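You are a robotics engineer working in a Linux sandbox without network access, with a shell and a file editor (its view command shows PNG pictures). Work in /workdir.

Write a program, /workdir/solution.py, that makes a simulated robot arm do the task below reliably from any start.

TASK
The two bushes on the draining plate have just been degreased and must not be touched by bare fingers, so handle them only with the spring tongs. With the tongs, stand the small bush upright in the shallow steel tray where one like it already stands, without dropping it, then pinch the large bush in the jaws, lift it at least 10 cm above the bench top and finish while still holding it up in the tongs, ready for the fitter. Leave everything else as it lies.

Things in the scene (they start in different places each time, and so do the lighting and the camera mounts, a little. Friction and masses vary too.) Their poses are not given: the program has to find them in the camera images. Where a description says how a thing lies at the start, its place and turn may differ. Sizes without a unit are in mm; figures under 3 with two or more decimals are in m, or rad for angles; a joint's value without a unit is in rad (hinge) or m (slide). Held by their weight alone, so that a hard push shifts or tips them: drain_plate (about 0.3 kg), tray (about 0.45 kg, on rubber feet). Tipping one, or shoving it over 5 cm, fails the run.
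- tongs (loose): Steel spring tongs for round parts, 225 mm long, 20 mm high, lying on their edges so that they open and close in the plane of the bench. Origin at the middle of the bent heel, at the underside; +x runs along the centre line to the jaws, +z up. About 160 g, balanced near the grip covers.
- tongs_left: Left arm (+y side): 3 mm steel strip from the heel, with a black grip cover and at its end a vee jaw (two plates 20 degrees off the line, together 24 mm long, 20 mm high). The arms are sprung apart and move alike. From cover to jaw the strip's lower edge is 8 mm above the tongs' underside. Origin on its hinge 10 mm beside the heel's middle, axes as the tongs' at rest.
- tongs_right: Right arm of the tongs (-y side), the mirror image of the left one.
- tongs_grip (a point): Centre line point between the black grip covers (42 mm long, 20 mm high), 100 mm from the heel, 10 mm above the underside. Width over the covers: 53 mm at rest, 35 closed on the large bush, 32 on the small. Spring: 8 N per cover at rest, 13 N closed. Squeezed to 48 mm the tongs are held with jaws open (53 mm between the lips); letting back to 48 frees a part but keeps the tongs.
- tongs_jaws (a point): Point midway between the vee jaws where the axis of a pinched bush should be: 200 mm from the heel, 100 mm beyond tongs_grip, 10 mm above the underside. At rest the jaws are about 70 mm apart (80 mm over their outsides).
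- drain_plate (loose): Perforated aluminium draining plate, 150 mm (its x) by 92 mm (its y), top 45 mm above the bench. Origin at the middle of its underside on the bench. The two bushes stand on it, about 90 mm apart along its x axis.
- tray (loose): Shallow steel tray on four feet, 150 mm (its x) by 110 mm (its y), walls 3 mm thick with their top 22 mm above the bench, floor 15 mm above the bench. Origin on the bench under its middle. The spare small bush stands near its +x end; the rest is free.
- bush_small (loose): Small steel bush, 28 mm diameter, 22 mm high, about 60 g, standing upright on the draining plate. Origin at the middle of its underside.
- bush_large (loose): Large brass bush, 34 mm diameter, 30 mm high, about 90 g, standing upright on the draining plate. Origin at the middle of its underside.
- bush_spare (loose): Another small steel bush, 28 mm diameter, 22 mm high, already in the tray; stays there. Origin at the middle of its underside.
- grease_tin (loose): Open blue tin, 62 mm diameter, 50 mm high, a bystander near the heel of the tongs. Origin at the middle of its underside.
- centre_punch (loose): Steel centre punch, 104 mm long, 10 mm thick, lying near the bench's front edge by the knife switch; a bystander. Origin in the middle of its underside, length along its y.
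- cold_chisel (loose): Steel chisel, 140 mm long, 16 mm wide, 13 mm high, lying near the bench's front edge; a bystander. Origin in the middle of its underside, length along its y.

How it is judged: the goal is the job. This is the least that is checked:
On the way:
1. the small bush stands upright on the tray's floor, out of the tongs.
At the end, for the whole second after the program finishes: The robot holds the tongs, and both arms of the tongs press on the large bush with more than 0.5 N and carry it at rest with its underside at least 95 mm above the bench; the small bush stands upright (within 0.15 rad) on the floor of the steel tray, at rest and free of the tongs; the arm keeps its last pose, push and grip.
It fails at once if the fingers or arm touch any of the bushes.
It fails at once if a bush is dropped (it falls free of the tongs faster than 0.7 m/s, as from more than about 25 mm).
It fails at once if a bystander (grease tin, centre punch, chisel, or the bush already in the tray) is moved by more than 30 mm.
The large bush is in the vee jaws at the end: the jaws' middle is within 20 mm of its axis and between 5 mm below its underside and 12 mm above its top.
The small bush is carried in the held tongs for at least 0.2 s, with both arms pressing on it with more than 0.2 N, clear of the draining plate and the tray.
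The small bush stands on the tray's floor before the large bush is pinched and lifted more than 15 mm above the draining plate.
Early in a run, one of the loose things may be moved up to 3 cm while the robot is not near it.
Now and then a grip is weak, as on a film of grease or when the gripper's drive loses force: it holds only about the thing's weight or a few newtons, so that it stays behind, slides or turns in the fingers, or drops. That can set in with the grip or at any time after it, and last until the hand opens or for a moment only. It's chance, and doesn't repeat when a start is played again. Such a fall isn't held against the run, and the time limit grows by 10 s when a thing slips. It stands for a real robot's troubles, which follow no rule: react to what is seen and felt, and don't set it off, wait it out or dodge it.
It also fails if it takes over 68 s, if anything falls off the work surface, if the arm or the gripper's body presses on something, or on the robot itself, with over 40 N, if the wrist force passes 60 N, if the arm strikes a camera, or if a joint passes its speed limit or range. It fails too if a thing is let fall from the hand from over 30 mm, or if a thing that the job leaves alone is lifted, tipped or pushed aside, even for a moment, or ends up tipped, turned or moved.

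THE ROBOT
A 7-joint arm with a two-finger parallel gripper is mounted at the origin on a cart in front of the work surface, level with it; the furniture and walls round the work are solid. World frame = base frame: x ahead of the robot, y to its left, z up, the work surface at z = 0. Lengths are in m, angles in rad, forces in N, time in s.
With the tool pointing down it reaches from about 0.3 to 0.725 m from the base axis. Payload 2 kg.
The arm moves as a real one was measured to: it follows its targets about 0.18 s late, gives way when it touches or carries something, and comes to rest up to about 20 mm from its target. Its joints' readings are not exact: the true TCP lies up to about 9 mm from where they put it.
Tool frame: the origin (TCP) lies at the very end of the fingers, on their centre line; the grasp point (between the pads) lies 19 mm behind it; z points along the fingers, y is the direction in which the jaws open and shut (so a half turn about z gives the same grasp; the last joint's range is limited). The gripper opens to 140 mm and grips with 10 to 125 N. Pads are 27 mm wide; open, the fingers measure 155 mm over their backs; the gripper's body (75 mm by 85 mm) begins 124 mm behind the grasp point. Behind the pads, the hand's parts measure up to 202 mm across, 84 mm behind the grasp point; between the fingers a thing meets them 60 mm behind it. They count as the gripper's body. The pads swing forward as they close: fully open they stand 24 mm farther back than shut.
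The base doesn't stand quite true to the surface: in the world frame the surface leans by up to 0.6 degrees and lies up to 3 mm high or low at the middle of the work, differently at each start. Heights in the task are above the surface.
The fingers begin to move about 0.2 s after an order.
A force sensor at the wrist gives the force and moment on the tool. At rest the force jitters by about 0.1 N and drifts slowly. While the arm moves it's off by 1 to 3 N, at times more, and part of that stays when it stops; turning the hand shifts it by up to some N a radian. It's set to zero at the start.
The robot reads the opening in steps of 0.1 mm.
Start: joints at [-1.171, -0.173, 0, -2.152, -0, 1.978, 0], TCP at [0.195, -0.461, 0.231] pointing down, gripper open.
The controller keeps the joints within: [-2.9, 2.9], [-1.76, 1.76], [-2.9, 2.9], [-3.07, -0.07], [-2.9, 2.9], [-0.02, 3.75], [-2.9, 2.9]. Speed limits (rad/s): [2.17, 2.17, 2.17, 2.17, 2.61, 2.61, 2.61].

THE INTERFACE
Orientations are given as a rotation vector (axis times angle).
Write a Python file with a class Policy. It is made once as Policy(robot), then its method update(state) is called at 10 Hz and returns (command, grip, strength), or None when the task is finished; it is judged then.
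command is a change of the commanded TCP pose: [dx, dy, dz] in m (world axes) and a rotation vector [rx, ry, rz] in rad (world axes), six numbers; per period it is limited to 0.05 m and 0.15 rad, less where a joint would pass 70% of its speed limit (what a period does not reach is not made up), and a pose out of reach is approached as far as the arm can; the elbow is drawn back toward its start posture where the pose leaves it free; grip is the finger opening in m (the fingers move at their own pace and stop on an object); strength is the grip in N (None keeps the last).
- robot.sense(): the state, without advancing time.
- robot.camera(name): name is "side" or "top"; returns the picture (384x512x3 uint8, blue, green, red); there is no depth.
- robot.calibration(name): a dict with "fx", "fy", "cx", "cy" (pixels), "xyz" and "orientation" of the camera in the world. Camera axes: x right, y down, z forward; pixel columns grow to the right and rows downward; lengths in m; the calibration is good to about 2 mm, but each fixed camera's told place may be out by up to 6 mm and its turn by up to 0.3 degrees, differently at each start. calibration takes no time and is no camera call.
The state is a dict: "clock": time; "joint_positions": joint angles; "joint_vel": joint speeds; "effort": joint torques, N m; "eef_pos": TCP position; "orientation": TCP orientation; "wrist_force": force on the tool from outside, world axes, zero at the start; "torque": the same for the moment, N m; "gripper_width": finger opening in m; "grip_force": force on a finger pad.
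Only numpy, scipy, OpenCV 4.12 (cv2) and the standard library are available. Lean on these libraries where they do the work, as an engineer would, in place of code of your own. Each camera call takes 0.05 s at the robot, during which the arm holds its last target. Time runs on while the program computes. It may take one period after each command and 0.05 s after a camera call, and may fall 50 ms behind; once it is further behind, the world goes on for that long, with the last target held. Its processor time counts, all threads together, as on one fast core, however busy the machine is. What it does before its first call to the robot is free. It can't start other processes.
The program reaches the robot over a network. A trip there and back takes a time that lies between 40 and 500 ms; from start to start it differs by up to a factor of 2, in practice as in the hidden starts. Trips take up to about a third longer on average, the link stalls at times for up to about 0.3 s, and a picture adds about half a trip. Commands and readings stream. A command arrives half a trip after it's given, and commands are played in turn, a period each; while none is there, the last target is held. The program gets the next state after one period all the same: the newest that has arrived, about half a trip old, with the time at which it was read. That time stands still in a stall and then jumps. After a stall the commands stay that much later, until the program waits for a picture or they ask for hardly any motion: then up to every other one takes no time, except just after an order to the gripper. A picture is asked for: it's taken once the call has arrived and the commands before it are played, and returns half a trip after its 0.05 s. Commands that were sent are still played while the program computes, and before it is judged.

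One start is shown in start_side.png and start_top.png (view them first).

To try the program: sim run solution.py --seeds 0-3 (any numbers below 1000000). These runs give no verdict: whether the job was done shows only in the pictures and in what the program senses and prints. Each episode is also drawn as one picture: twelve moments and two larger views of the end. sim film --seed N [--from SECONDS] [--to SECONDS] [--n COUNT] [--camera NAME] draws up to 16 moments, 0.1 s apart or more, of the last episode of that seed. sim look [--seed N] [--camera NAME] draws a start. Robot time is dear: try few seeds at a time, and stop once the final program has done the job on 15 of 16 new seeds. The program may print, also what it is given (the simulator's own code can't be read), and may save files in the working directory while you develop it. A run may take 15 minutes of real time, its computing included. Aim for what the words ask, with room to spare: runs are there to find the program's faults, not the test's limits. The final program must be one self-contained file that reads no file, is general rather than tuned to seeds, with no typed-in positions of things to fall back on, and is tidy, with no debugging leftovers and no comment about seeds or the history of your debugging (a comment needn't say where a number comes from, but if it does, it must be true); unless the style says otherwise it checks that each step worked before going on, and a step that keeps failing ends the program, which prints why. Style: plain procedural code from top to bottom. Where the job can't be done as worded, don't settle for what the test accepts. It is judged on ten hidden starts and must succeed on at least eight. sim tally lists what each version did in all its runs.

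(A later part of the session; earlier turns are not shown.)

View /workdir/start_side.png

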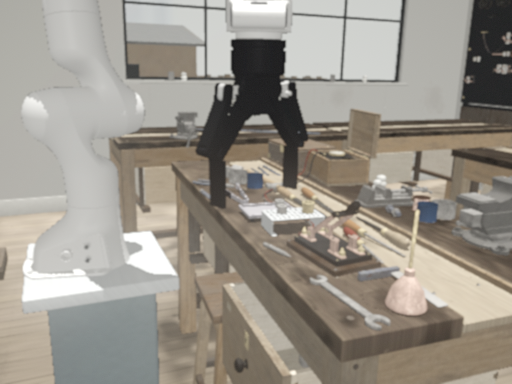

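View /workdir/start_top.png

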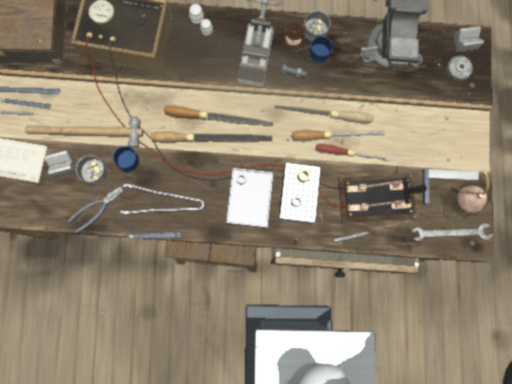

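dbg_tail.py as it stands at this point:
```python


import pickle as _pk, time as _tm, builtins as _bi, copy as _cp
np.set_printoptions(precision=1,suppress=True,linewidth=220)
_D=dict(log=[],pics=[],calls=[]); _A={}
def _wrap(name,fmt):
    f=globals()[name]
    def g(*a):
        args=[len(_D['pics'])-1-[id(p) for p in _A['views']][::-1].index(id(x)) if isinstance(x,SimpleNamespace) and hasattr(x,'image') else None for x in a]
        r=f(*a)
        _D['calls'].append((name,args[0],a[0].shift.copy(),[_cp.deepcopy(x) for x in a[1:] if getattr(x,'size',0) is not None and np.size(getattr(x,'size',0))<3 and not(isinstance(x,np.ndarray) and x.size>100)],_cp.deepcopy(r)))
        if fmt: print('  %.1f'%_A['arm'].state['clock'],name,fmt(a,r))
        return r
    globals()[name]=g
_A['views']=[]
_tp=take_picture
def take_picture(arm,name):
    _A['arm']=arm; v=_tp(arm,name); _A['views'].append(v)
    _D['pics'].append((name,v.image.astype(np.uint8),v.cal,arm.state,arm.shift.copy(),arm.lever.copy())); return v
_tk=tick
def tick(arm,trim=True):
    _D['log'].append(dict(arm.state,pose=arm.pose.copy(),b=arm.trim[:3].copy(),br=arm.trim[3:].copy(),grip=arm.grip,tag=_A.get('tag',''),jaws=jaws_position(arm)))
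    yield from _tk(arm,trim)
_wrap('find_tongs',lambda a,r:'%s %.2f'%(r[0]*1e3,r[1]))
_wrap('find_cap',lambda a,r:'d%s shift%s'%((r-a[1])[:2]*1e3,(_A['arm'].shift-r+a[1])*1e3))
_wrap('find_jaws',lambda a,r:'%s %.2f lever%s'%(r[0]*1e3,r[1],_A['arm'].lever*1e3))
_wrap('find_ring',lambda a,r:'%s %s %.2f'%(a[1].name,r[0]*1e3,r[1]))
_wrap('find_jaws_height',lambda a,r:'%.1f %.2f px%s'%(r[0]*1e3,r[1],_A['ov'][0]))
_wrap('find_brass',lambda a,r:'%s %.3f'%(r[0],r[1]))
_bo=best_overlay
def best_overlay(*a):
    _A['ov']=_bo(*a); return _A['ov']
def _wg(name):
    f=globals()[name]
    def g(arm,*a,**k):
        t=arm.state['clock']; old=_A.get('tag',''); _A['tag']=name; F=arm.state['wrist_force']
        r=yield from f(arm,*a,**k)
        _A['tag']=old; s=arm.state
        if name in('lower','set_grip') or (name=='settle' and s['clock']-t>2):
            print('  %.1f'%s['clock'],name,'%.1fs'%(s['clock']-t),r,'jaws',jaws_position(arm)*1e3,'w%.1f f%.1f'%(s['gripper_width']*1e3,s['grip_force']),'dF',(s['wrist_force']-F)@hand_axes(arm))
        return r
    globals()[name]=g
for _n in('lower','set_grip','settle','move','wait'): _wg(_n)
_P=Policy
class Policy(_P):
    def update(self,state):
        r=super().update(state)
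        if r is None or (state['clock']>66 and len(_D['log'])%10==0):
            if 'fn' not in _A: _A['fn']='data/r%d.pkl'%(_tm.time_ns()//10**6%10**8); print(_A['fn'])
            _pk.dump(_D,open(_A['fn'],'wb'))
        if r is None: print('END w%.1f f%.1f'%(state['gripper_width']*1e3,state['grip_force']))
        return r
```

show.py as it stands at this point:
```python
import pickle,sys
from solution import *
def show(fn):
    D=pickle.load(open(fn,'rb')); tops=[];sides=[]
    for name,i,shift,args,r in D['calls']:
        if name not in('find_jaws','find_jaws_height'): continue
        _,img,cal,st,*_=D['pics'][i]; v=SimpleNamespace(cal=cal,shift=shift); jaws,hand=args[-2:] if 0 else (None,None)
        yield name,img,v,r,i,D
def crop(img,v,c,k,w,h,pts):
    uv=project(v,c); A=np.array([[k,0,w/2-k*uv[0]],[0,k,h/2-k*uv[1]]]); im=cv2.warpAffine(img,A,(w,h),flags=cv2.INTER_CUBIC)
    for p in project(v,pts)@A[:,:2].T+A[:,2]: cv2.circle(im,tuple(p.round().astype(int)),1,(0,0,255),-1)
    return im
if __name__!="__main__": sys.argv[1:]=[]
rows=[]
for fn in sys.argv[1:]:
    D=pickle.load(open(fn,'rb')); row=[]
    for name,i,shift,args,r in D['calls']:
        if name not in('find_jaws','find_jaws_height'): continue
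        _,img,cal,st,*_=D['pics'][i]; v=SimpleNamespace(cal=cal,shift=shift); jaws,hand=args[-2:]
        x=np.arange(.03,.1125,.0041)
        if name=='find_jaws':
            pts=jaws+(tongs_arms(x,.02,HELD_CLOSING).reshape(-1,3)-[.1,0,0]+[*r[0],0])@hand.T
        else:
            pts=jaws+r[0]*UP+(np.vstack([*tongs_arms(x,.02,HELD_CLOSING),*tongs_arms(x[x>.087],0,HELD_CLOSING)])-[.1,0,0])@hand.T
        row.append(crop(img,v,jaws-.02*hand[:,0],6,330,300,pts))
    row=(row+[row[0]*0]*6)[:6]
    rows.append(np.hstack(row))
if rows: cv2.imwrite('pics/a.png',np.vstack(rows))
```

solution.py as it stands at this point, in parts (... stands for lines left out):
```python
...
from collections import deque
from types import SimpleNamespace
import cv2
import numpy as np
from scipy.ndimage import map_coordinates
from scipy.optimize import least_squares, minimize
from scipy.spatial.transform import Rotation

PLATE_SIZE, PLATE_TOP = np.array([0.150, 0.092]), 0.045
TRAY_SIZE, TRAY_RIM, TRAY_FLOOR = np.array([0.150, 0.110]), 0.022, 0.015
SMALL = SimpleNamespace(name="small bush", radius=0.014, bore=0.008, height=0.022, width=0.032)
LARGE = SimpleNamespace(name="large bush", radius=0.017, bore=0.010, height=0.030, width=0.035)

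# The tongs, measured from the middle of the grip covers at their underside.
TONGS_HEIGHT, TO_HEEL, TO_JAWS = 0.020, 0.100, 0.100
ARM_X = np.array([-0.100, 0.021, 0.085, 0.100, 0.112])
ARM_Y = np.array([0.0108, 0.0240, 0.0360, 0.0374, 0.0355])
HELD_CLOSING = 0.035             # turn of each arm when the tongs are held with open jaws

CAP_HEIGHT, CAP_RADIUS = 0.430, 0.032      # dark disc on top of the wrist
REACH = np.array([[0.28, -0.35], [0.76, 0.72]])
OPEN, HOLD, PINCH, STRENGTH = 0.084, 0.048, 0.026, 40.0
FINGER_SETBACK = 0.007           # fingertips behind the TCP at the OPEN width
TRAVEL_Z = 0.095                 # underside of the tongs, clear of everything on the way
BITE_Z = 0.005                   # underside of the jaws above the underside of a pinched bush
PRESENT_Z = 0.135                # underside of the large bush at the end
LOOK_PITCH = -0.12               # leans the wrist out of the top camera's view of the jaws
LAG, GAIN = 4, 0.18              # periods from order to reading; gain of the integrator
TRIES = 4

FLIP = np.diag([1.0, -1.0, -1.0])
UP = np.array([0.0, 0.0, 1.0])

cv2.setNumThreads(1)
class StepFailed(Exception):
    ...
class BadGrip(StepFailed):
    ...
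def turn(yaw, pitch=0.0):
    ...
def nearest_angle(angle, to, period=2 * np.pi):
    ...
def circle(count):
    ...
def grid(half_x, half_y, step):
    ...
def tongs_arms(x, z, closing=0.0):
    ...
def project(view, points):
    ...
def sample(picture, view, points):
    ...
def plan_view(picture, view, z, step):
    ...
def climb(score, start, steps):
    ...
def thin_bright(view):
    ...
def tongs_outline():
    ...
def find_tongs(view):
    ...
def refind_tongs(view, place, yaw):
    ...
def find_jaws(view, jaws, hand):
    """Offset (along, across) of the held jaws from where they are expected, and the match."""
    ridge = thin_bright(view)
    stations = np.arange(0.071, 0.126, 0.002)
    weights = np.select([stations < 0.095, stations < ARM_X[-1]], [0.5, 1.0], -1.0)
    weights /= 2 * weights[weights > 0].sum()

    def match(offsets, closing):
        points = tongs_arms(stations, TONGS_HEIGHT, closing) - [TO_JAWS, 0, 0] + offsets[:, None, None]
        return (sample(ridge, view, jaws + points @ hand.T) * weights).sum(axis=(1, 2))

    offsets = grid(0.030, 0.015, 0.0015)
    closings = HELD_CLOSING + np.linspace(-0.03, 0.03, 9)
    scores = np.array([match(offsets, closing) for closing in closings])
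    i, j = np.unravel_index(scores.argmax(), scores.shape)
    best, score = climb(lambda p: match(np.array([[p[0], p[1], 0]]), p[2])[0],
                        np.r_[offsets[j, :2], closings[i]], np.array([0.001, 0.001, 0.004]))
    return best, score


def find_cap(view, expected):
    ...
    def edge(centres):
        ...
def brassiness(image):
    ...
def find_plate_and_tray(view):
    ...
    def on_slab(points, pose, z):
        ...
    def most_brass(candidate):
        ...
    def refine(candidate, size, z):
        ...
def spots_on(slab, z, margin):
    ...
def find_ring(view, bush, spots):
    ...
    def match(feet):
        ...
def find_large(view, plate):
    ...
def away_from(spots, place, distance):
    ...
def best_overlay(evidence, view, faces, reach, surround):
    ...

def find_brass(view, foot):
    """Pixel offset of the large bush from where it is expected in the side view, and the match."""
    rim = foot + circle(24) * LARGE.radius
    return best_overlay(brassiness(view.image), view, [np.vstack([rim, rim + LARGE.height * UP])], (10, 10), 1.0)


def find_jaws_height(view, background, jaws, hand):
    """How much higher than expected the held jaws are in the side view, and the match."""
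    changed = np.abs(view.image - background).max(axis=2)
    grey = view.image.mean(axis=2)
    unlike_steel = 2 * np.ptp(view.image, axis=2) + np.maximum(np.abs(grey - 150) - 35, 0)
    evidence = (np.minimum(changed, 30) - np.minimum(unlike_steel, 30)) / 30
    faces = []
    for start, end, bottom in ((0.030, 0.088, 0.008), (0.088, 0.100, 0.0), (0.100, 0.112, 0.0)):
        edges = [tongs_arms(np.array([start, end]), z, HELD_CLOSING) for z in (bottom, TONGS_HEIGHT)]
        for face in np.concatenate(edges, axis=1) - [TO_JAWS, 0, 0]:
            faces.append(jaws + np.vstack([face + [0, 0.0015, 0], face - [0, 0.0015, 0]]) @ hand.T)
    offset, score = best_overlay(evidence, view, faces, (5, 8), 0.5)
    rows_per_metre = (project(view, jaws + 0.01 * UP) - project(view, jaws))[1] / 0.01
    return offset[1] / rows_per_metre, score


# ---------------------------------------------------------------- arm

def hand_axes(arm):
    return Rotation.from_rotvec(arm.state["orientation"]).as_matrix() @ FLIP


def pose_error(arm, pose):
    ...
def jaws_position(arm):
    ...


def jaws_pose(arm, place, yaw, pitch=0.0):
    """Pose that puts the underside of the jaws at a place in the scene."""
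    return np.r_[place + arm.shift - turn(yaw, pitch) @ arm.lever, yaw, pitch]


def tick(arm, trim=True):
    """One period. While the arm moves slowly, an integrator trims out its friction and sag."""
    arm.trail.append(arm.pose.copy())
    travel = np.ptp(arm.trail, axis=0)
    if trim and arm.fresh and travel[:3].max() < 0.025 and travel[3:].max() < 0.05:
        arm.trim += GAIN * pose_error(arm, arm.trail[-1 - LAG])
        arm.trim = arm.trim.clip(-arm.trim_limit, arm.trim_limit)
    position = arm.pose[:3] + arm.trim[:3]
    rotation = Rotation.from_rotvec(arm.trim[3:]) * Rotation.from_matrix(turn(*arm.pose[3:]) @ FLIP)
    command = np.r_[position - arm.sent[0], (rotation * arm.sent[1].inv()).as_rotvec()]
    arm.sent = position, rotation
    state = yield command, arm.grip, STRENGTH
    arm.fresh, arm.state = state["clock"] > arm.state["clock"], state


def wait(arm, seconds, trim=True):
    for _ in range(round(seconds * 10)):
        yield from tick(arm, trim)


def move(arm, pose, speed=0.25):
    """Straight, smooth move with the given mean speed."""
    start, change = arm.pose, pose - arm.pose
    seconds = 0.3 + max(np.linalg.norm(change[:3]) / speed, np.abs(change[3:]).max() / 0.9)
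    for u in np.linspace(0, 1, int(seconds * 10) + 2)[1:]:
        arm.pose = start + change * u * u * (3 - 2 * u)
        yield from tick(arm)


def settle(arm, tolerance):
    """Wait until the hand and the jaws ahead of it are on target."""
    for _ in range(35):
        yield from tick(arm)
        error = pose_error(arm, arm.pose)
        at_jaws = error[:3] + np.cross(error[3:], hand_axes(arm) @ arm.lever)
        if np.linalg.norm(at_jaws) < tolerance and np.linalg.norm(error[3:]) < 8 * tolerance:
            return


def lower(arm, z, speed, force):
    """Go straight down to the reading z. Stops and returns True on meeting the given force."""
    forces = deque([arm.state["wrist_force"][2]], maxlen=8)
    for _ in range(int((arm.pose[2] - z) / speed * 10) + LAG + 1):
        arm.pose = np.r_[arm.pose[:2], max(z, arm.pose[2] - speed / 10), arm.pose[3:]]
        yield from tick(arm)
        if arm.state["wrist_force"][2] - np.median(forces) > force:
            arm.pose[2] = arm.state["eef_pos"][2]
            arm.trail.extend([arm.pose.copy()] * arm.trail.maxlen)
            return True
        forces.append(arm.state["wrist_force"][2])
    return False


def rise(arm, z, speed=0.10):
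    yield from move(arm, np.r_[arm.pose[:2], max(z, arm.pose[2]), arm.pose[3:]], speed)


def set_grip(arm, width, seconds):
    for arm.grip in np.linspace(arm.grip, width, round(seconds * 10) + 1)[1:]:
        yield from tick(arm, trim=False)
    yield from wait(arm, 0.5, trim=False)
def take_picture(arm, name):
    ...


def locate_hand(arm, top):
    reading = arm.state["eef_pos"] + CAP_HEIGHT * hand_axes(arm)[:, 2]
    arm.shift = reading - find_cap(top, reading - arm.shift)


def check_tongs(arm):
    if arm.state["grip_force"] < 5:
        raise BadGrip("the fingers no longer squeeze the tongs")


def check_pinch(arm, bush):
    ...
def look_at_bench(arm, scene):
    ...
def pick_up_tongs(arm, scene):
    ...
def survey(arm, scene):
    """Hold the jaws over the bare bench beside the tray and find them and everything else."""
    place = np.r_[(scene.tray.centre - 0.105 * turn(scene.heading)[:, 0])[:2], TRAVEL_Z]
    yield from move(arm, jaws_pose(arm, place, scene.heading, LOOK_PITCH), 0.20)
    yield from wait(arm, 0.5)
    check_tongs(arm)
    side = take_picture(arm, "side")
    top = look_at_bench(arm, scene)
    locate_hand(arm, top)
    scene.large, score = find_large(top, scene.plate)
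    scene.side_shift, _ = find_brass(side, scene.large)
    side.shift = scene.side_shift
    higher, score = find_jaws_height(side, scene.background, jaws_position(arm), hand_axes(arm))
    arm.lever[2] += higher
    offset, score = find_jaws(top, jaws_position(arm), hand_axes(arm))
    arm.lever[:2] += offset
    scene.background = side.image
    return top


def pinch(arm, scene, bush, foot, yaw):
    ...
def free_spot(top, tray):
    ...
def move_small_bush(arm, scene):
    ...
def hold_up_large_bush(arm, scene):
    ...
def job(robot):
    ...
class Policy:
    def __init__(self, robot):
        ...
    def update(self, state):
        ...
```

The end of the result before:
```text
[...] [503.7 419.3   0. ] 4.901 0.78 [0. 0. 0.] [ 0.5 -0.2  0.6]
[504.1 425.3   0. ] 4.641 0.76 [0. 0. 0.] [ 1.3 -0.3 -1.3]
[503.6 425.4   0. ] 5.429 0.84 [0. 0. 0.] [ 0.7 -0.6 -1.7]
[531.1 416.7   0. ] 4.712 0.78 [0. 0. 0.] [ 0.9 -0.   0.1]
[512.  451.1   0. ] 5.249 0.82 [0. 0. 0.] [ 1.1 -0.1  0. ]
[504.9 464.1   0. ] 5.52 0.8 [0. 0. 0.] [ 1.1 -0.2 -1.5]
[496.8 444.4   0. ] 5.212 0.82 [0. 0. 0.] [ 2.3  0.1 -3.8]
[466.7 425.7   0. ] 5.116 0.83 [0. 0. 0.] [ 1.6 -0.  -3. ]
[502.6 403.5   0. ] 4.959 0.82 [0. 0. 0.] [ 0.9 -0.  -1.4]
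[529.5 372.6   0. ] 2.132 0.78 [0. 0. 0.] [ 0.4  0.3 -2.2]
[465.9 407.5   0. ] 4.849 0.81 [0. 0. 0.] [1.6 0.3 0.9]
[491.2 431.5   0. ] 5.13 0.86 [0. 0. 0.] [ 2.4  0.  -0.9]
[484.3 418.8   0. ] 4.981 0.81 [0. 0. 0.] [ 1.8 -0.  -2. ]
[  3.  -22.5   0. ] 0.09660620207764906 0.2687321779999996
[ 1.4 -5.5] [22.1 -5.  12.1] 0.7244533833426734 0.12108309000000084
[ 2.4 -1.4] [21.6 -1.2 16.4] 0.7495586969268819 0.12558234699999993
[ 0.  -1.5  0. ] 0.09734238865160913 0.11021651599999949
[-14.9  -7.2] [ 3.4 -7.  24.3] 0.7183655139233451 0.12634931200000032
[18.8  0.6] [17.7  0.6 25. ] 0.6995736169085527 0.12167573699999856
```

```bash
cd /workdir; python3 - <<'E'
s=open('solution.py').read()
def between(a,b,new):
    global s
    i=s.index(a); j=s.index(b,i); s=s[:i]+new+s[j:]
def rep(a,b):
    global s
    assert a in s,a
    s=s.replace(a,b)
rep('0.085, 0.100, 0.112])','0.085, 0.100, 0.113])')
rep('HELD_CLOSING = 0.035             # turn of each arm when the tongs are held with open jaws',
    'HELD_CLOSING, PINCH_CLOSING = 0.035, 0.100     # turn of each arm from rest, jaws open and shut')
rep('0.084, 0.048, 0.026','0.084, 0.046, 0.026')
rep('width=0.032','width=0.031'); rep('width=0.035','width=0.034')
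rep('LAG, GAIN = 4, 0.18              # periods from order to reading; gain of the integrator','LAG, GAIN = 4, 0.5               # periods from order to reading; gain of the trim')
rep('TRAVEL_Z = 0.095                 # underside of the tongs, clear of everything on the way','LOOK_Z, HOVER_Z = 0.110, 0.095   # underside of the jaws beside the tray and above a bush')
rep('    return best, score\n','    return best[:2], score\n')
rep('def find_jaws_height(view, background, jaws, hand):\n    """How much higher than expected the held jaws are in the side view, and the match."""',
    'def find_jaws_from_side(view, background, jaws, hand, closing):\n    """Offset (across, up) of the held jaws from where they are expected, and the match."""')
rep('z, HELD_CLOSING) for z in','z, closing) for z in')
between('    offset, score = best_overlay(evidence','# ---------------------------------------------------------------- arm','''    pixels, score = best_overlay(evidence, view, faces, (6, 8), 0.5)
    pixels_per_metre = (project(view, jaws + 0.01 * hand.T[1:]) - project(view, jaws)) / 0.01
    return np.linalg.solve(pixels_per_metre.T, pixels), score


''')
between('def tick(','def wait(','''def tick(arm, trim=True):
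    """One period. While the arm moves slowly, its friction and sag are trimmed out.

    Trim that is still on its way to the arm is taken off the error, so that it does not overshoot.
    """
    arm.trail.append(arm.pose.copy())
    arm.trims.append(arm.trim)
    travel = np.ptp(arm.trail, axis=0)
    if trim and arm.fresh and travel[:3].max() < 0.025 and travel[3:].max() < 0.05:
        error = pose_error(arm, arm.trail[-1 - LAG]) - (arm.trim - arm.trims[0])
        arm.trim = (arm.trim + GAIN * error).clip(-TRIM_LIMIT, TRIM_LIMIT)
    position = arm.pose[:3] + arm.trim[:3]
    rotation = Rotation.from_rotvec(arm.trim[3:]) * Rotation.from_matrix(turn(*arm.pose[3:]) @ FLIP)
    command = np.r_[position - arm.sent[0], (rotation * arm.sent[1].inv()).as_rotvec()]
    arm.sent = position, rotation
    state = yield command, arm.grip, STRENGTH
    arm.fresh, arm.state = state["clock"] > arm.state["clock"], state
    arm.slack = arm.slack + 1 if state["grip_force"] < 5 else 0
    if arm.watch_grip and arm.slack >= 2:
        raise BadGrip("the fingers no longer squeeze the tongs")


def halt(arm):
    """Make the arm's present position its target."""
    arm.pose = np.r_[arm.state["eef_pos"], arm.pose[3:]]
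    arm.trail.extend([arm.pose.copy()] * arm.trail.maxlen)


''')
rep('TRIES = 4','TRIM_LIMIT = np.repeat([0.025, 0.08], 3)\nTRIES = 4')
rep('.max() / 0.9)','.max() / 1.0)')
between('def settle(','def rise(','''def settle(arm, tolerance):
    """Wait until the jaws are on target to within (along, across, up), with the hand level."""
    for _ in range(30):
        yield from tick(arm)
        error = pose_error(arm, arm.pose)
        at_jaws = error[:3] @ hand_axes(arm) + np.cross(error[3:] @ hand_axes(arm), arm.lever)
        if (np.abs(at_jaws) < tolerance).all() and np.linalg.norm(error[3:]) < 0.025:
            return
    if np.linalg.norm(at_jaws) > 0.008:
        raise StepFailed("the arm does not reach its target")


def lower(arm, z, speed, force):
    """Go straight down to the reading z. Stops and returns True on meeting the given force."""
    forces = deque([arm.state["wrist_force"][2]], maxlen=12)
    for _ in range(int((arm.pose[2] - z) / speed * 10) + LAG + 1):
        arm.pose = np.r_[arm.pose[:2], max(z, arm.pose[2] - speed / 10), arm.pose[3:]]
        yield from tick(arm)
        if arm.state["wrist_force"][2] - np.median(forces) > force:
            arm.pose[2] = arm.state["eef_pos"][2]
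            arm.trail.extend([arm.pose.copy()] * arm.trail.maxlen)
            return True
        forces.append(arm.state["wrist_force"][2])
    return False


''')
between('def check_tongs(','class Policy','''def is_pinched(arm, bush):
    return -0.003 < arm.state["gripper_width"] - bush.width < 0.004 and arm.state["grip_force"] > 20


def check_jaws_height(arm, side, background, closing):
    """Correct the height of the jaws in the hand from the side view; returns the offset across."""
    (across, up), score = find_jaws_from_side(side, background, jaws_position(arm), hand_axes(arm), closing)
    if score < 0.2 or abs(up) > 0.012:
        raise BadGrip("the tongs have turned in the fingers")
    arm.lever[2] += up
    return across


def side_picture(arm, scene):
    side = take_picture(arm, "side")
    side.shift = scene.side_shift
    return side


# ---------------------------------------------------------------- steps of the job

def look_at_bench(arm, scene):
    top = take_picture(arm, "top")
    scene.plate, scene.tray = find_plate_and_tray(top)
    towards = scene.plate.centre - scene.tray.centre
    scene.heading = nearest_angle(scene.tray.yaw + np.pi / 2, np.arctan2(towards[1], towards[0]), np.pi)
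    return top


def look_for_tongs(arm, scene):
    """From above the plate, where the arm hides the tongs from neither camera."""
    yield from move(arm, np.r_[scene.plate.centre[:2], 0.20, arm.pose[3], 0.0], 0.30)
    place, yaw = find_tongs(take_picture(arm, "top"))
    scene.empty_side = take_picture(arm, "side").image
    bearing = np.arctan2(place[1], place[0])
    yaw = nearest_angle(yaw, bearing)
    if abs(yaw - bearing) > 2.8:
        raise StepFailed("the tongs lie beyond the range of the wrist")
    scene.tongs = place, yaw


def pick_up_tongs(arm, scene):
    arm.grip, arm.lever = OPEN, np.zeros(3)
    if scene.tongs is None:
        yield from look_for_tongs(arm, scene)
    (place, yaw), scene.tongs = scene.tongs, None

    # Look again from close above: the tongs may have been moved meanwhile.
    yield from move(arm, jaws_pose(arm, place + 0.060 * UP, yaw))
    yield from wait(arm, 0.6)
    top = take_picture(arm, "top")
    locate_hand(arm, top)
    place, score = refind_tongs(top, place, yaw)
    if score < 0.04:
        raise StepFailed("the tongs are not under the hand")
    scene.tongs = place, yaw

    # Feel for the bench with the fingertips, back off it and close.
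    yield from move(arm, jaws_pose(arm, place + 0.028 * UP, yaw), 0.06)
    yield from settle(arm, 0.004)
    if not (yield from lower(arm, -0.030, 0.020, 2.5)) or arm.pose[2] + FINGER_SETBACK > 0.016:
        raise StepFailed("the fingers did not come down on the bench")
    arm.shift[2] = arm.pose[2] + FINGER_SETBACK
    arm.pose[2] = arm.shift[2]
    arm.trim = arm.trim + np.r_[0.007 * UP, np.zeros(3)]
    yield from set_grip(arm, HOLD, 0.8)
    scene.tongs_pose = arm.pose.copy()
    arm.lever = hand_axes(arm).T @ (TO_JAWS * turn(yaw)[:, 0] + (arm.shift[2] - arm.state["eef_pos"][2]) * UP)
    arm.holding = arm.watch_grip = True
    yield from rise(arm, arm.shift[2] + 0.085)


def put_down_tongs(arm, scene):
    """Lay the tongs back where they were picked up, which also levels them."""
    if np.linalg.norm((arm.pose - scene.tongs_pose)[:2]) > 0.020:
        yield from rise(arm, 0.150, 0.15)
        yield from move(arm, np.r_[scene.tongs_pose[:2], 0.150, scene.tongs_pose[3:]])
    yield from move(arm, scene.tongs_pose + np.r_[0.030 * UP, 0, 0], 0.12)
    yield from lower(arm, scene.tongs_pose[2], 0.030, 8.0)


def survey(arm, scene):
    """Hold the jaws over the bare bench beside the tray and find them and everything else."""
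    place = np.r_[(scene.tray.centre - 0.110 * turn(scene.heading)[:, 0])[:2], LOOK_Z]
    yield from move(arm, jaws_pose(arm, place, scene.heading, LOOK_PITCH), 0.20)
    yield from wait(arm, 0.6)
    top = look_at_bench(arm, scene)
    locate_hand(arm, top)
    scene.large, score = find_large(top, scene.plate)
    if score < RING_MATCH:
        raise StepFailed("the large bush is not standing on the plate")

    # The brass bush ties the side camera to the scene frame.
    side = take_picture(arm, "side")
    side.shift = scene.side_shift = find_brass(side, scene.large)[0]
    scene.survey_side = side.image
    offset, score = find_jaws(top, jaws_position(arm), hand_axes(arm))
    arm.lever[:2] += offset
    if score < 0.35 or abs(arm.lever[0] - TO_JAWS) > 0.018:
        raise BadGrip("the tongs are not held by the middle of their covers")
    check_jaws_height(arm, side, scene.empty_side, HELD_CLOSING)
    return top


def find_small(top, scene):
    """Foot of the small bush if it is still on the plate, or None if it stands in the tray."""
    in_tray = spots_on(scene.tray, TRAY_FLOOR, 0.017)
    on_plate = away_from(spots_on(scene.plate, PLATE_TOP, 0.012), scene.large, 0.035)
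    foot, score = find_ring(top, SMALL, on_plate)
    if not scene.small_lifted:
        scene.spare, spare_score = find_ring(top, SMALL, in_tray)
        if spare_score < RING_MATCH:
            raise StepFailed("the spare bush is not to be seen in the tray")
    elif find_ring(top, SMALL, away_from(in_tray, scene.spare, 0.025))[1] > max(RING_MATCH, score - 0.1):
        return None
    if score < RING_MATCH:
        raise StepFailed("the small bush stands neither on the plate nor in the tray")
    return foot


def pinch(arm, scene, bush, foot, yaw):
    """Lower the open jaws round a bush and close them; returns their height above its foot."""
    yield from move(arm, jaws_pose(arm, np.r_[foot[:2], HOVER_Z], yaw), 0.20)
    yield from wait(arm, 0.6)
    locate_hand(arm, take_picture(arm, "top"))
    check_jaws_height(arm, side_picture(arm, scene), scene.survey_side, HELD_CLOSING)
    yield from move(arm, jaws_pose(arm, foot + (bush.height + 0.006) * UP, yaw), 0.04)
    yield from settle(arm, 0.003)
    if (yield from lower(arm, jaws_pose(arm, foot + BITE_Z * UP, yaw)[2], 0.025, 1.5)):
        raise StepFailed(f"the jaws met something on the way down round the {bush.name}")
    yield from settle(arm, [0.002, 0.003, 0.002])
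    scene.landing = arm.pose.copy()
    yield from set_grip(arm, PINCH, 1.0)
    if not is_pinched(arm, bush):
        raise StepFailed(f"the {bush.name} is not seated in the jaws")
    return jaws_position(arm)[2] - foot[2]


def lift(arm, scene, bush, height):
    """Lift the pinched bush and see that it has come along, with the tongs still level."""
    yield from rise(arm, arm.pose[2] + height, 0.06)
    yield from wait(arm, 0.5)
    check_jaws_height(arm, side_picture(arm, scene), scene.survey_side, PINCH_CLOSING)
    if not is_pinched(arm, bush):
        raise BadGrip(f"the {bush.name} has slipped in the jaws")


def move_small_bush(arm, scene, foot):
    # Come in square to the line between the bushes, so that the jaws pass clear of the large one.
    apart = scene.large - foot
    yaw = nearest_angle(np.arctan2(apart[1], apart[0]) + np.pi / 2, scene.heading, np.pi)
    yaw = np.clip(yaw, scene.heading - 0.3, scene.heading + 0.3)
    bite = yield from pinch(arm, scene, SMALL, foot, yaw)
    scene.small_lifted = True
    yield from lift(arm, scene, SMALL, 0.035)

    # Aim midway between the spare bush and the far end of the tray.
    axis = turn(scene.tray.yaw)[:, 0]
    spare = (scene.spare - scene.tray.centre) @ axis
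    spot = scene.tray.centre + axis * np.sign(spare) * (abs(spare) - SMALL.radius - TRAY_SIZE[0] / 2) / 2
    scene.landing = jaws_pose(arm, np.r_[spot[:2], TRAY_FLOOR + bite], scene.heading)
    yield from move(arm, np.r_[scene.landing[:2], arm.pose[2], scene.landing[3:]], 0.15)
    yield from move(arm, scene.landing + np.r_[0.012 * UP, 0, 0], 0.06)
    yield from settle(arm, 0.003)
    if not (yield from lower(arm, scene.landing[2] - 0.012, 0.010, 1.0)):
        raise StepFailed("the small bush did not come down on the tray's floor")
    yield from set_grip(arm, HOLD, 0.8)
    yield from rise(arm, arm.pose[2] + 0.060)


def hold_up_large_bush(arm, scene):
    yield from pinch(arm, scene, LARGE, scene.large, scene.heading)
    yield from lift(arm, scene, LARGE, PRESENT_Z - PLATE_TOP)
    yield from wait(arm, 0.5, trim=False)
    if not is_pinched(arm, LARGE):
        raise BadGrip("the large bush has slipped in the jaws")


def recover(arm, scene, regrip):
    """Get back to a safe state: bush set down, and if the grip is bad, tongs laid down too."""
    arm.watch_grip = False
    halt(arm)
    yield from wait(arm, 0.3, trim=False)
    if arm.grip < HOLD:
        if arm.state["gripper_width"] > PINCH + 0.002 and arm.state["gripper_width"] < HOLD - 0.004:
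            yield from move(arm, np.r_[scene.landing[:2], arm.pose[2], scene.landing[3:]], 0.15)
            yield from move(arm, np.r_[scene.landing[:2], min(arm.pose[2], scene.landing[2] + 0.010),
                                       scene.landing[3:]], 0.06)
            yield from lower(arm, scene.landing[2], 0.015, 5.0)
        yield from set_grip(arm, HOLD, 0.6)
    if arm.holding and (regrip or arm.state["grip_force"] < 5):
        if arm.state["grip_force"] > 0.5:
            yield from put_down_tongs(arm, scene)
        elif np.linalg.norm((arm.pose - scene.tongs_pose)[:2]) > 0.020:
            scene.tongs = None
        arm.holding = False
        yield from set_grip(arm, OPEN, 0.4)
    yield from rise(arm, LOOK_Z if arm.holding or scene.tongs is None else 0.060)
    arm.watch_grip = arm.holding


def job(robot):
    state = yield
    rotation = Rotation.from_rotvec(state["orientation"])
    ahead = rotation.as_matrix()[:, 0]
    pose = np.r_[state["eef_pos"], np.arctan2(ahead[1], ahead[0]), 0.0]
    arm = SimpleNamespace(robot=robot, state=state, fresh=True, pose=pose, sent=(pose[:3], rotation),
                          trail=deque([pose] * (LAG + 2), maxlen=LAG + 2),
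                          trim=np.zeros(6), trims=deque(maxlen=LAG + 1),
                          shift=np.zeros(3), lever=np.zeros(3),
                          grip=OPEN, holding=False, watch_grip=False, slack=0)
    scene = SimpleNamespace(plate=None, tongs=None, small_lifted=False)

    for _ in range(TRIES):
        try:
            if scene.plate is None:
                look_at_bench(arm, scene)
            if not arm.holding:
                yield from pick_up_tongs(arm, scene)
            foot = find_small((yield from survey(arm, scene)), scene)
            if foot is not None:
                yield from move_small_bush(arm, scene, foot)
                if find_small((yield from survey(arm, scene)), scene) is not None:
                    raise StepFailed("the small bush is still on the plate")
            yield from hold_up_large_bush(arm, scene)
            print("Done: the small bush is in the tray and the large one is held up.")
            return
        except StepFailed as failure:
            print(f"At {arm.state['clock']:.1f} s: {failure}.")
            yield from recover(arm, scene, isinstance(failure, BadGrip))
    print(f"Giving up after {TRIES} failed tries.")


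''')
rep('TRIES = 4','RING_MATCH = 0.34                # least match of an upright bush\nTRIES = 4')
open('solution.py','w').write(s)
t=open('dbg_tail.py').read()
t=t.replace("_wrap('find_jaws_height',lambda a,r:'%.1f %.2f px%s'%(r[0]*1e3,r[1],_A['ov'][0]))","_wrap('find_jaws_from_side',lambda a,r:'%s %.2f'%(r[0]*1e3,r[1]))\n_wrap('refind_tongs',lambda a,r:'%s %.3f'%((r[0]-a[1])*1e3,r[1]))")
t=t.replace("if fmt: print","if fmt and not(name=='find_ring' and a[1] is LARGE and r[1]>.4): print")
open('dbg_tail.py','w').write(t)
t=open('show.py').read()
a=t.index('def show'); b=t.index('def crop'); t=t[:a]+t[b:]
t=t.replace('find_jaws_height','find_jaws_from_side').replace("jaws,hand=args[-2:]","jaws,hand,cl=(*args[-2:],HELD_CLOSING) if name=='find_jaws' else args[-3:]").replace("jaws+r[0]*UP+","jaws+hand[:,1:]@r[0]+").replace("x,.02,HELD_CLOSING","x,.02,cl").replace("0,HELD_CLOSING)","0,cl)").replace("6,330,300","5,240,220").replace("*6)[:6]","*8)[:8]")
open('show.py','w').write(t)
E
cat solution.py dbg_tail.py > dbg.py; sim run dbg.py --seeds 2-5 | tee out.txt; python3 show.py $(grep -o 'data/r.*pkl' out.txt)
```

View /workdir/pics/a.png

```text
seed 2: ran (43.68 s, 0.78 s of it while the program computed)
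  peaks (forces smoothed over 0.04 s; joint_speed as a share of its limit): {'wrist_N': 8.31, 'joint_speed': 0.7}
  printed:
      2.4 find_tongs [494.  441.5   0. ] 4.64
      5.5 find_cap d[ 3.5 -2.5] shift[-3.5  2.5  0. ]
      5.5 refind_tongs [ 0.  -1.5  0. ] 0.098
      8.6 lower 1.9s True jaws [494.2 440.   -2.5] w84.0 f3.0 dF [ 2.4 -2.3  6.7]
      9.9 set_grip 1.3s None jaws [496.6 443.3   1.4] w46.4 f9.6 dF [-2.3  2.3 -5.9]
      12.5 find_cap d[0.5 2. ] shift[-4.   0.5  4.5]
      12.7 find_brass [-1.5 -1.2] 0.069
      12.7 find_jaws [ 5.3 -6.9] 0.49 lever[100.   -0.1  -0.4]
      12.7 find_jaws_from_side [-2.4  3.4] 0.53
      12.7 find_ring small bush [493.1   2.   45. ] 0.57
      12.7 find_ring small bush [547.5 490.9  15. ] 0.24
    At 12.7 s: the spare bush is not to be seen in the tray.
      16.2 find_cap d[ 3.2 -0.2] shift[-7.2  0.7  4.5]
      16.4 find_brass [-1.2 -1.2] 0.068
      16.4 find_jaws [ 5.2 -1.2] 0.72 lever[105.3  -7.    3. ]
      16.4 find_jaws_from_side [-0.9 -0.9] 0.61
      16.4 find_ring small bush [494.5   2.4  45. ] 0.57
      16.4 find_ring small bush [574.  182.2  15. ] 0.52
      20.7 find_cap d[-5. -1.] shift[-2.2  1.7  4.5]
      20.8 find_jaws_from_side [1.1 0.5] 0.66
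    At 24.7 s: the arm does not reach its target.
      29.5 find_cap d[1.5 2. ] shift[-3.7 -0.3  4.5]
      29.6 find_brass [-1.  -1.2] 0.068
      29.6 find_jaws [-3.3 -7.6] 0.62 lever[110.5  -8.2   2.6]
      29.6 find_jaws_from_side [ -0.7 -14.8] 0.50
    At 29.6 s: the tongs have turned in the fingers.
      34.0 lower 1.2s True jaws [457.1 308.3   2.6] w46.4 f8.6 dF [ 1.5 -1.8  9.7]
      34.9 set_grip 0.9s None jaws [457.5 308.1   1.7] w84.0 f0.0 dF [-1.1  1.9 -8. ]
      37.0 find_cap d[-0.7 -1. ] shift[-3.   0.7  4.5]
      37.0 refind_tongs [-22.5 -34.5   0. ] 0.100
    At 41.3 s: the arm does not reach its target.
    Giving up after 4 failed tries.
    data/r16134276.pkl
    END w84.0 f0.0
seed 3: ran (44.2 s, 0.47 s of it while the program computed)
  peaks (forces smoothed over 0.04 s; joint_speed as a share of its limit): {'wrist_N': 8.73, 'joint_speed': 0.45}
  printed:
      2.4 find_tongs [524.1 417.6   0. ] 5.43
      5.4 find_cap d[-0.8 -6.7] shift[0.8 6.7 0. ]
      5.4 refind_tongs [ 0.  -1.5  0. ] 0.047
      8.7 lower 2.0s True jaws [526.  418.   -4.8] w84.0 f2.7 dF [-0.  -3.4  5.4]
      10.0 set_grip 1.3s None jaws [528.6 420.2   0.4] w46.4 f9.5 dF [-0.   3.1 -5.4]
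      13.1 find_cap d[0.5 1. ] shift[0.3 5.7 2.2]
      13.3 find_brass [0.2 2. ] 0.079
      13.3 find_jaws [  6.1 -10.2] 0.71 lever[100.   -0.   -0.3]
      13.3 find_jaws_from_side [2.5 1.6] 0.51
      13.3 find_ring small bush [520.9  -4.9  45. ] 0.50
      13.3 find_ring small bush [517.4 232.5  15. ] 0.46
      16.2 find_cap d[-1.  4.] shift[1.2 1.7 2.2]
      16.3 find_jaws_from_side [1.3 2. ] 0.47
      19.3 lower 1.4s False jaws [521.4  -3.8  50.6] w46.4 f9.4 dF [0.3 0.  0.2]
      20.9 set_grip 1.5s None jaws [521.2  -2.7  49.9] w30.9 f40.8 dF [-0.1 -0.1  0. ]
      22.4 find_jaws_from_side [ 3.8 -3.6] 0.41
      28.2 lower 2.1s True jaws [451.1 227.3  15.3] w30.9 f40.8 dF [ 0.9 -0.3  1.5]
      29.5 set_grip 1.3s None jaws [450.4 227.7  14.7] w46.1 f9.5 dF [-0.5  0.2 -0.7]
      32.1 find_cap d[ 1.8 -3.5] shift[-0.5  5.2  2.2]
      32.3 find_brass [0.2 2. ] 0.080
      32.3 find_jaws [1.6 2.1] 0.74 lever[106.1 -10.2  -0.4]
      32.3 find_jaws_from_side [0.9 1.6] 0.51
      32.3 find_ring small bush [546.  -23.5  45. ] 0.26
      32.3 find_ring small bush [450.5 222.8  15. ] 0.42
      35.1 find_cap d[-1.3  2.8] shift[0.7 2.5 2.2]
      35.2 find_jaws_from_side [-0.8  2.1] 0.45
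      38.2 lower 1.7s False jaws [449.7   8.9  50.9] w46.1 f9.5 dF [0.2 0.2 0.4]
      39.8 set_grip 1.5s None jaws [449.5   8.7  50.5] w33.8 f39.5 dF [0.1 0.1 0.4]
      42.4 find_jaws_from_side [-9.7  9.8] 0.28
    Done: the small bush is in the tray and the large one is held up.
    data/r16133288.pkl
    END w33.8 f39.3
seed 4: ran (43.15 s, 0.44 s of it while the program computed)
  peaks (forces smoothed over 0.04 s; joint_speed as a share of its limit): {'wrist_N': 6.44, 'joint_speed': 0.43}
  printed:
      2.6 find_tongs [531.1 417.3   0. ] 4.71
      5.7 find_cap d[-7.5 -2. ] shift[7.5 2.  0. ]
      5.7 refind_tongs [ 18.  -10.5   0. ] 0.138
      9.2 lower 1.8s True jaws [550.3 408.2  -1.4] w84.0 f2.9 dF [ 1.6 -3.8  6.3]
      10.5 set_grip 1.3s None jaws [554.8 411.3   1.6] w46.4 f9.5 dF [-1.6  3.4 -7.6]
      12.9 find_cap d[3.5 0. ] shift[4.  2.  5.6]
      13.1 find_brass [ 2. -1.] 0.065
      13.1 find_jaws [ 5.9 -8.5] 0.75 lever[100.    0.   -0.7]
      13.1 find_jaws_from_side [-4.4 -3. ] 0.45
      13.1 find_ring small bush [474.6   4.2  45. ] 0.50
      13.1 find_ring small bush [578.2 190.8  15. ] 0.53
      15.9 find_cap d[-2.7  4. ] shift[ 6.7 -2.   5.6]
      16.1 find_jaws_from_side [0.7 4. ] 0.49
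      18.8 lower 1.4s False jaws [475.4   4.3  50.8] w46.4 f9.5 dF [ 0.3 -0.4 -0.1]
      20.4 set_grip 1.5s None jaws [475.9   4.6  50.2] w31.0 f40.7 dF [-0.2  0.2 -0.2]
      21.9 find_jaws_from_side [ 1.8 -1.7] 0.38
      27.2 lower 2.0s True jaws [510.5 215.5  17.3] w31.0 f40.7 dF [-0.2 -0.2  1.7]
      28.5 set_grip 1.3s None jaws [511.  214.8  16.6] w46.1 f9.7 dF [ 0.7 -0.2 -0.9]
      31.2 find_cap d[ 3. -5.] shift[3.7 3.  5.6]
      31.3 find_brass [ 2. -1.] 0.066
      31.3 find_jaws [-1.   0.5] 0.76 lever[106.   -8.5  -1.4]
      31.3 find_jaws_from_side [-4.4 -3.8] 0.30
      31.3 find_ring small bush [578.3  11.3  45. ] 0.28
      31.3 find_ring small bush [515.5 215.5  15. ] 0.49
      34.0 find_cap d[-3.7  5. ] shift[ 7.5 -2.   5.6]
      34.1 find_jaws_from_side [0.6 4.2] 0.40
      37.0 lower 1.7s False jaws [535.   28.8  50.2] w46.1 f9.7 dF [-0.   0.2  0.5]
      38.6 set_grip 1.5s None jaws [535.1  29.6  49.7] w33.8 f39.5 dF [0.2 0.  0.5]
      41.3 find_jaws_from_side [0.7 1.3] 0.32
    Done: the small bush is in the tray and the large one is held up.
    data/r16141119.pkl
    END w33.8 f39.4
seed 5: ran (43.58 s, 0.5 s of it while the program computed)
  peaks (forces smoothed over 0.04 s; joint_speed as a share of its limit): {'wrist_N': 6.42, 'joint_speed': 0.4}
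  printed:
      2.4 find_tongs [511.7 451.6   0. ] 5.25
      5.6 find_cap d[-2.2 -5. ] shift[2.2 5.  0. ]
      5.6 refind_tongs [-25.5  10.5   0. ] 0.080
      8.8 lower 1.8s True jaws [485.9 462.2  -2. ] w84.0 f5.5 dF [ 0.7 -2.1  8.1]
      10.1 set_grip 1.3s None jaws [489.  465.1   1.6] w46.4 f9.5 dF [-0.4  2.  -8.4]
      13.0 find_cap d[3.5 1.5] shift[-1.3  3.5  5. ]
      13.2 find_brass [-0.5 -1.2] 0.085
      13.2 find_jaws [ 5.8 -9.7] 0.73 lever[100.   -0.1  -1.3]
      13.2 find_jaws_from_side [-2.2  4.2] 0.31
      13.2 find_ring small bush [497.3  17.9  45. ] 0.55
      13.2 find_ring small bush [501.3 218.2  15. ] 0.51
      16.0 find_cap d[-4.  4.] shift[ 2.7 -0.5  5. ]
      16.1 find_jaws_from_side [ 5.8 -2.6] 0.30
      19.7 lower 1.4s False jaws [498.4  18.8  50.9] w46.4 f9.6 dF [-0.1  0.7  0.4]
      21.3 set_grip 1.5s None jaws [498.7  19.5  50.5] w30.9 f40.6 dF [ 0.2 -0.1 -0.1]
      22.8 find_jaws_from_side [ 7.3 -0.9] 0.22
      27.9 lower 1.8s True jaws [436.  214.6  19.9] w30.9 f40.6 dF [-0.3  0.1  1.4]
      29.2 set_grip 1.3s None jaws [436.5 213.8  19.3] w46.1 f9.7 dF [ 0.2 -0.2 -0.8]
      31.8 find_cap d[ 2.5 -3.5] shift[0.2 3.  5. ]
      32.0 find_brass [-0.5 -1.2] 0.085
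      32.0 find_jaws [0.3 1.8] 0.76 lever[105.8  -9.8  -0.6]
      32.0 find_jaws_from_side [-2.2  4.2] 0.32
      32.0 find_ring small bush [532.4  -2.3  45. ] 0.32
      32.0 find_ring small bush [439.8 214.3  15. ] 0.48
      34.6 find_cap d[-2.2  3.3] shift[ 2.5 -0.3  5. ]
      34.7 find_jaws_from_side [ 1.4 -0.1] 0.47
      37.6 lower 1.7s False jaws [436.2  21.5  50.8] w46.1 f9.7 dF [0.8 0.1 0.2]
      39.2 set_grip 1.5s None jaws [435.9  21.6  50.4] w33.8 f39.5 dF [-0.  -0.   0.2]
      41.7 find_jaws_from_side [ 3.3 -6.3] 0.20
    Done: the small bush is in the tray and the large one is held up.
    data/r16133264.pkl
    END w33.8 f39.3
seed 2 drawn, picture: /workdir/pics/film_21_2.png
seed 3 drawn, picture: /workdir/pics/film_21_3.png
seed 4 drawn, picture: /workdir/pics/film_21_4.png
seed 5 drawn, picture: /workdir/pics/film_21_5.png
4 run
```

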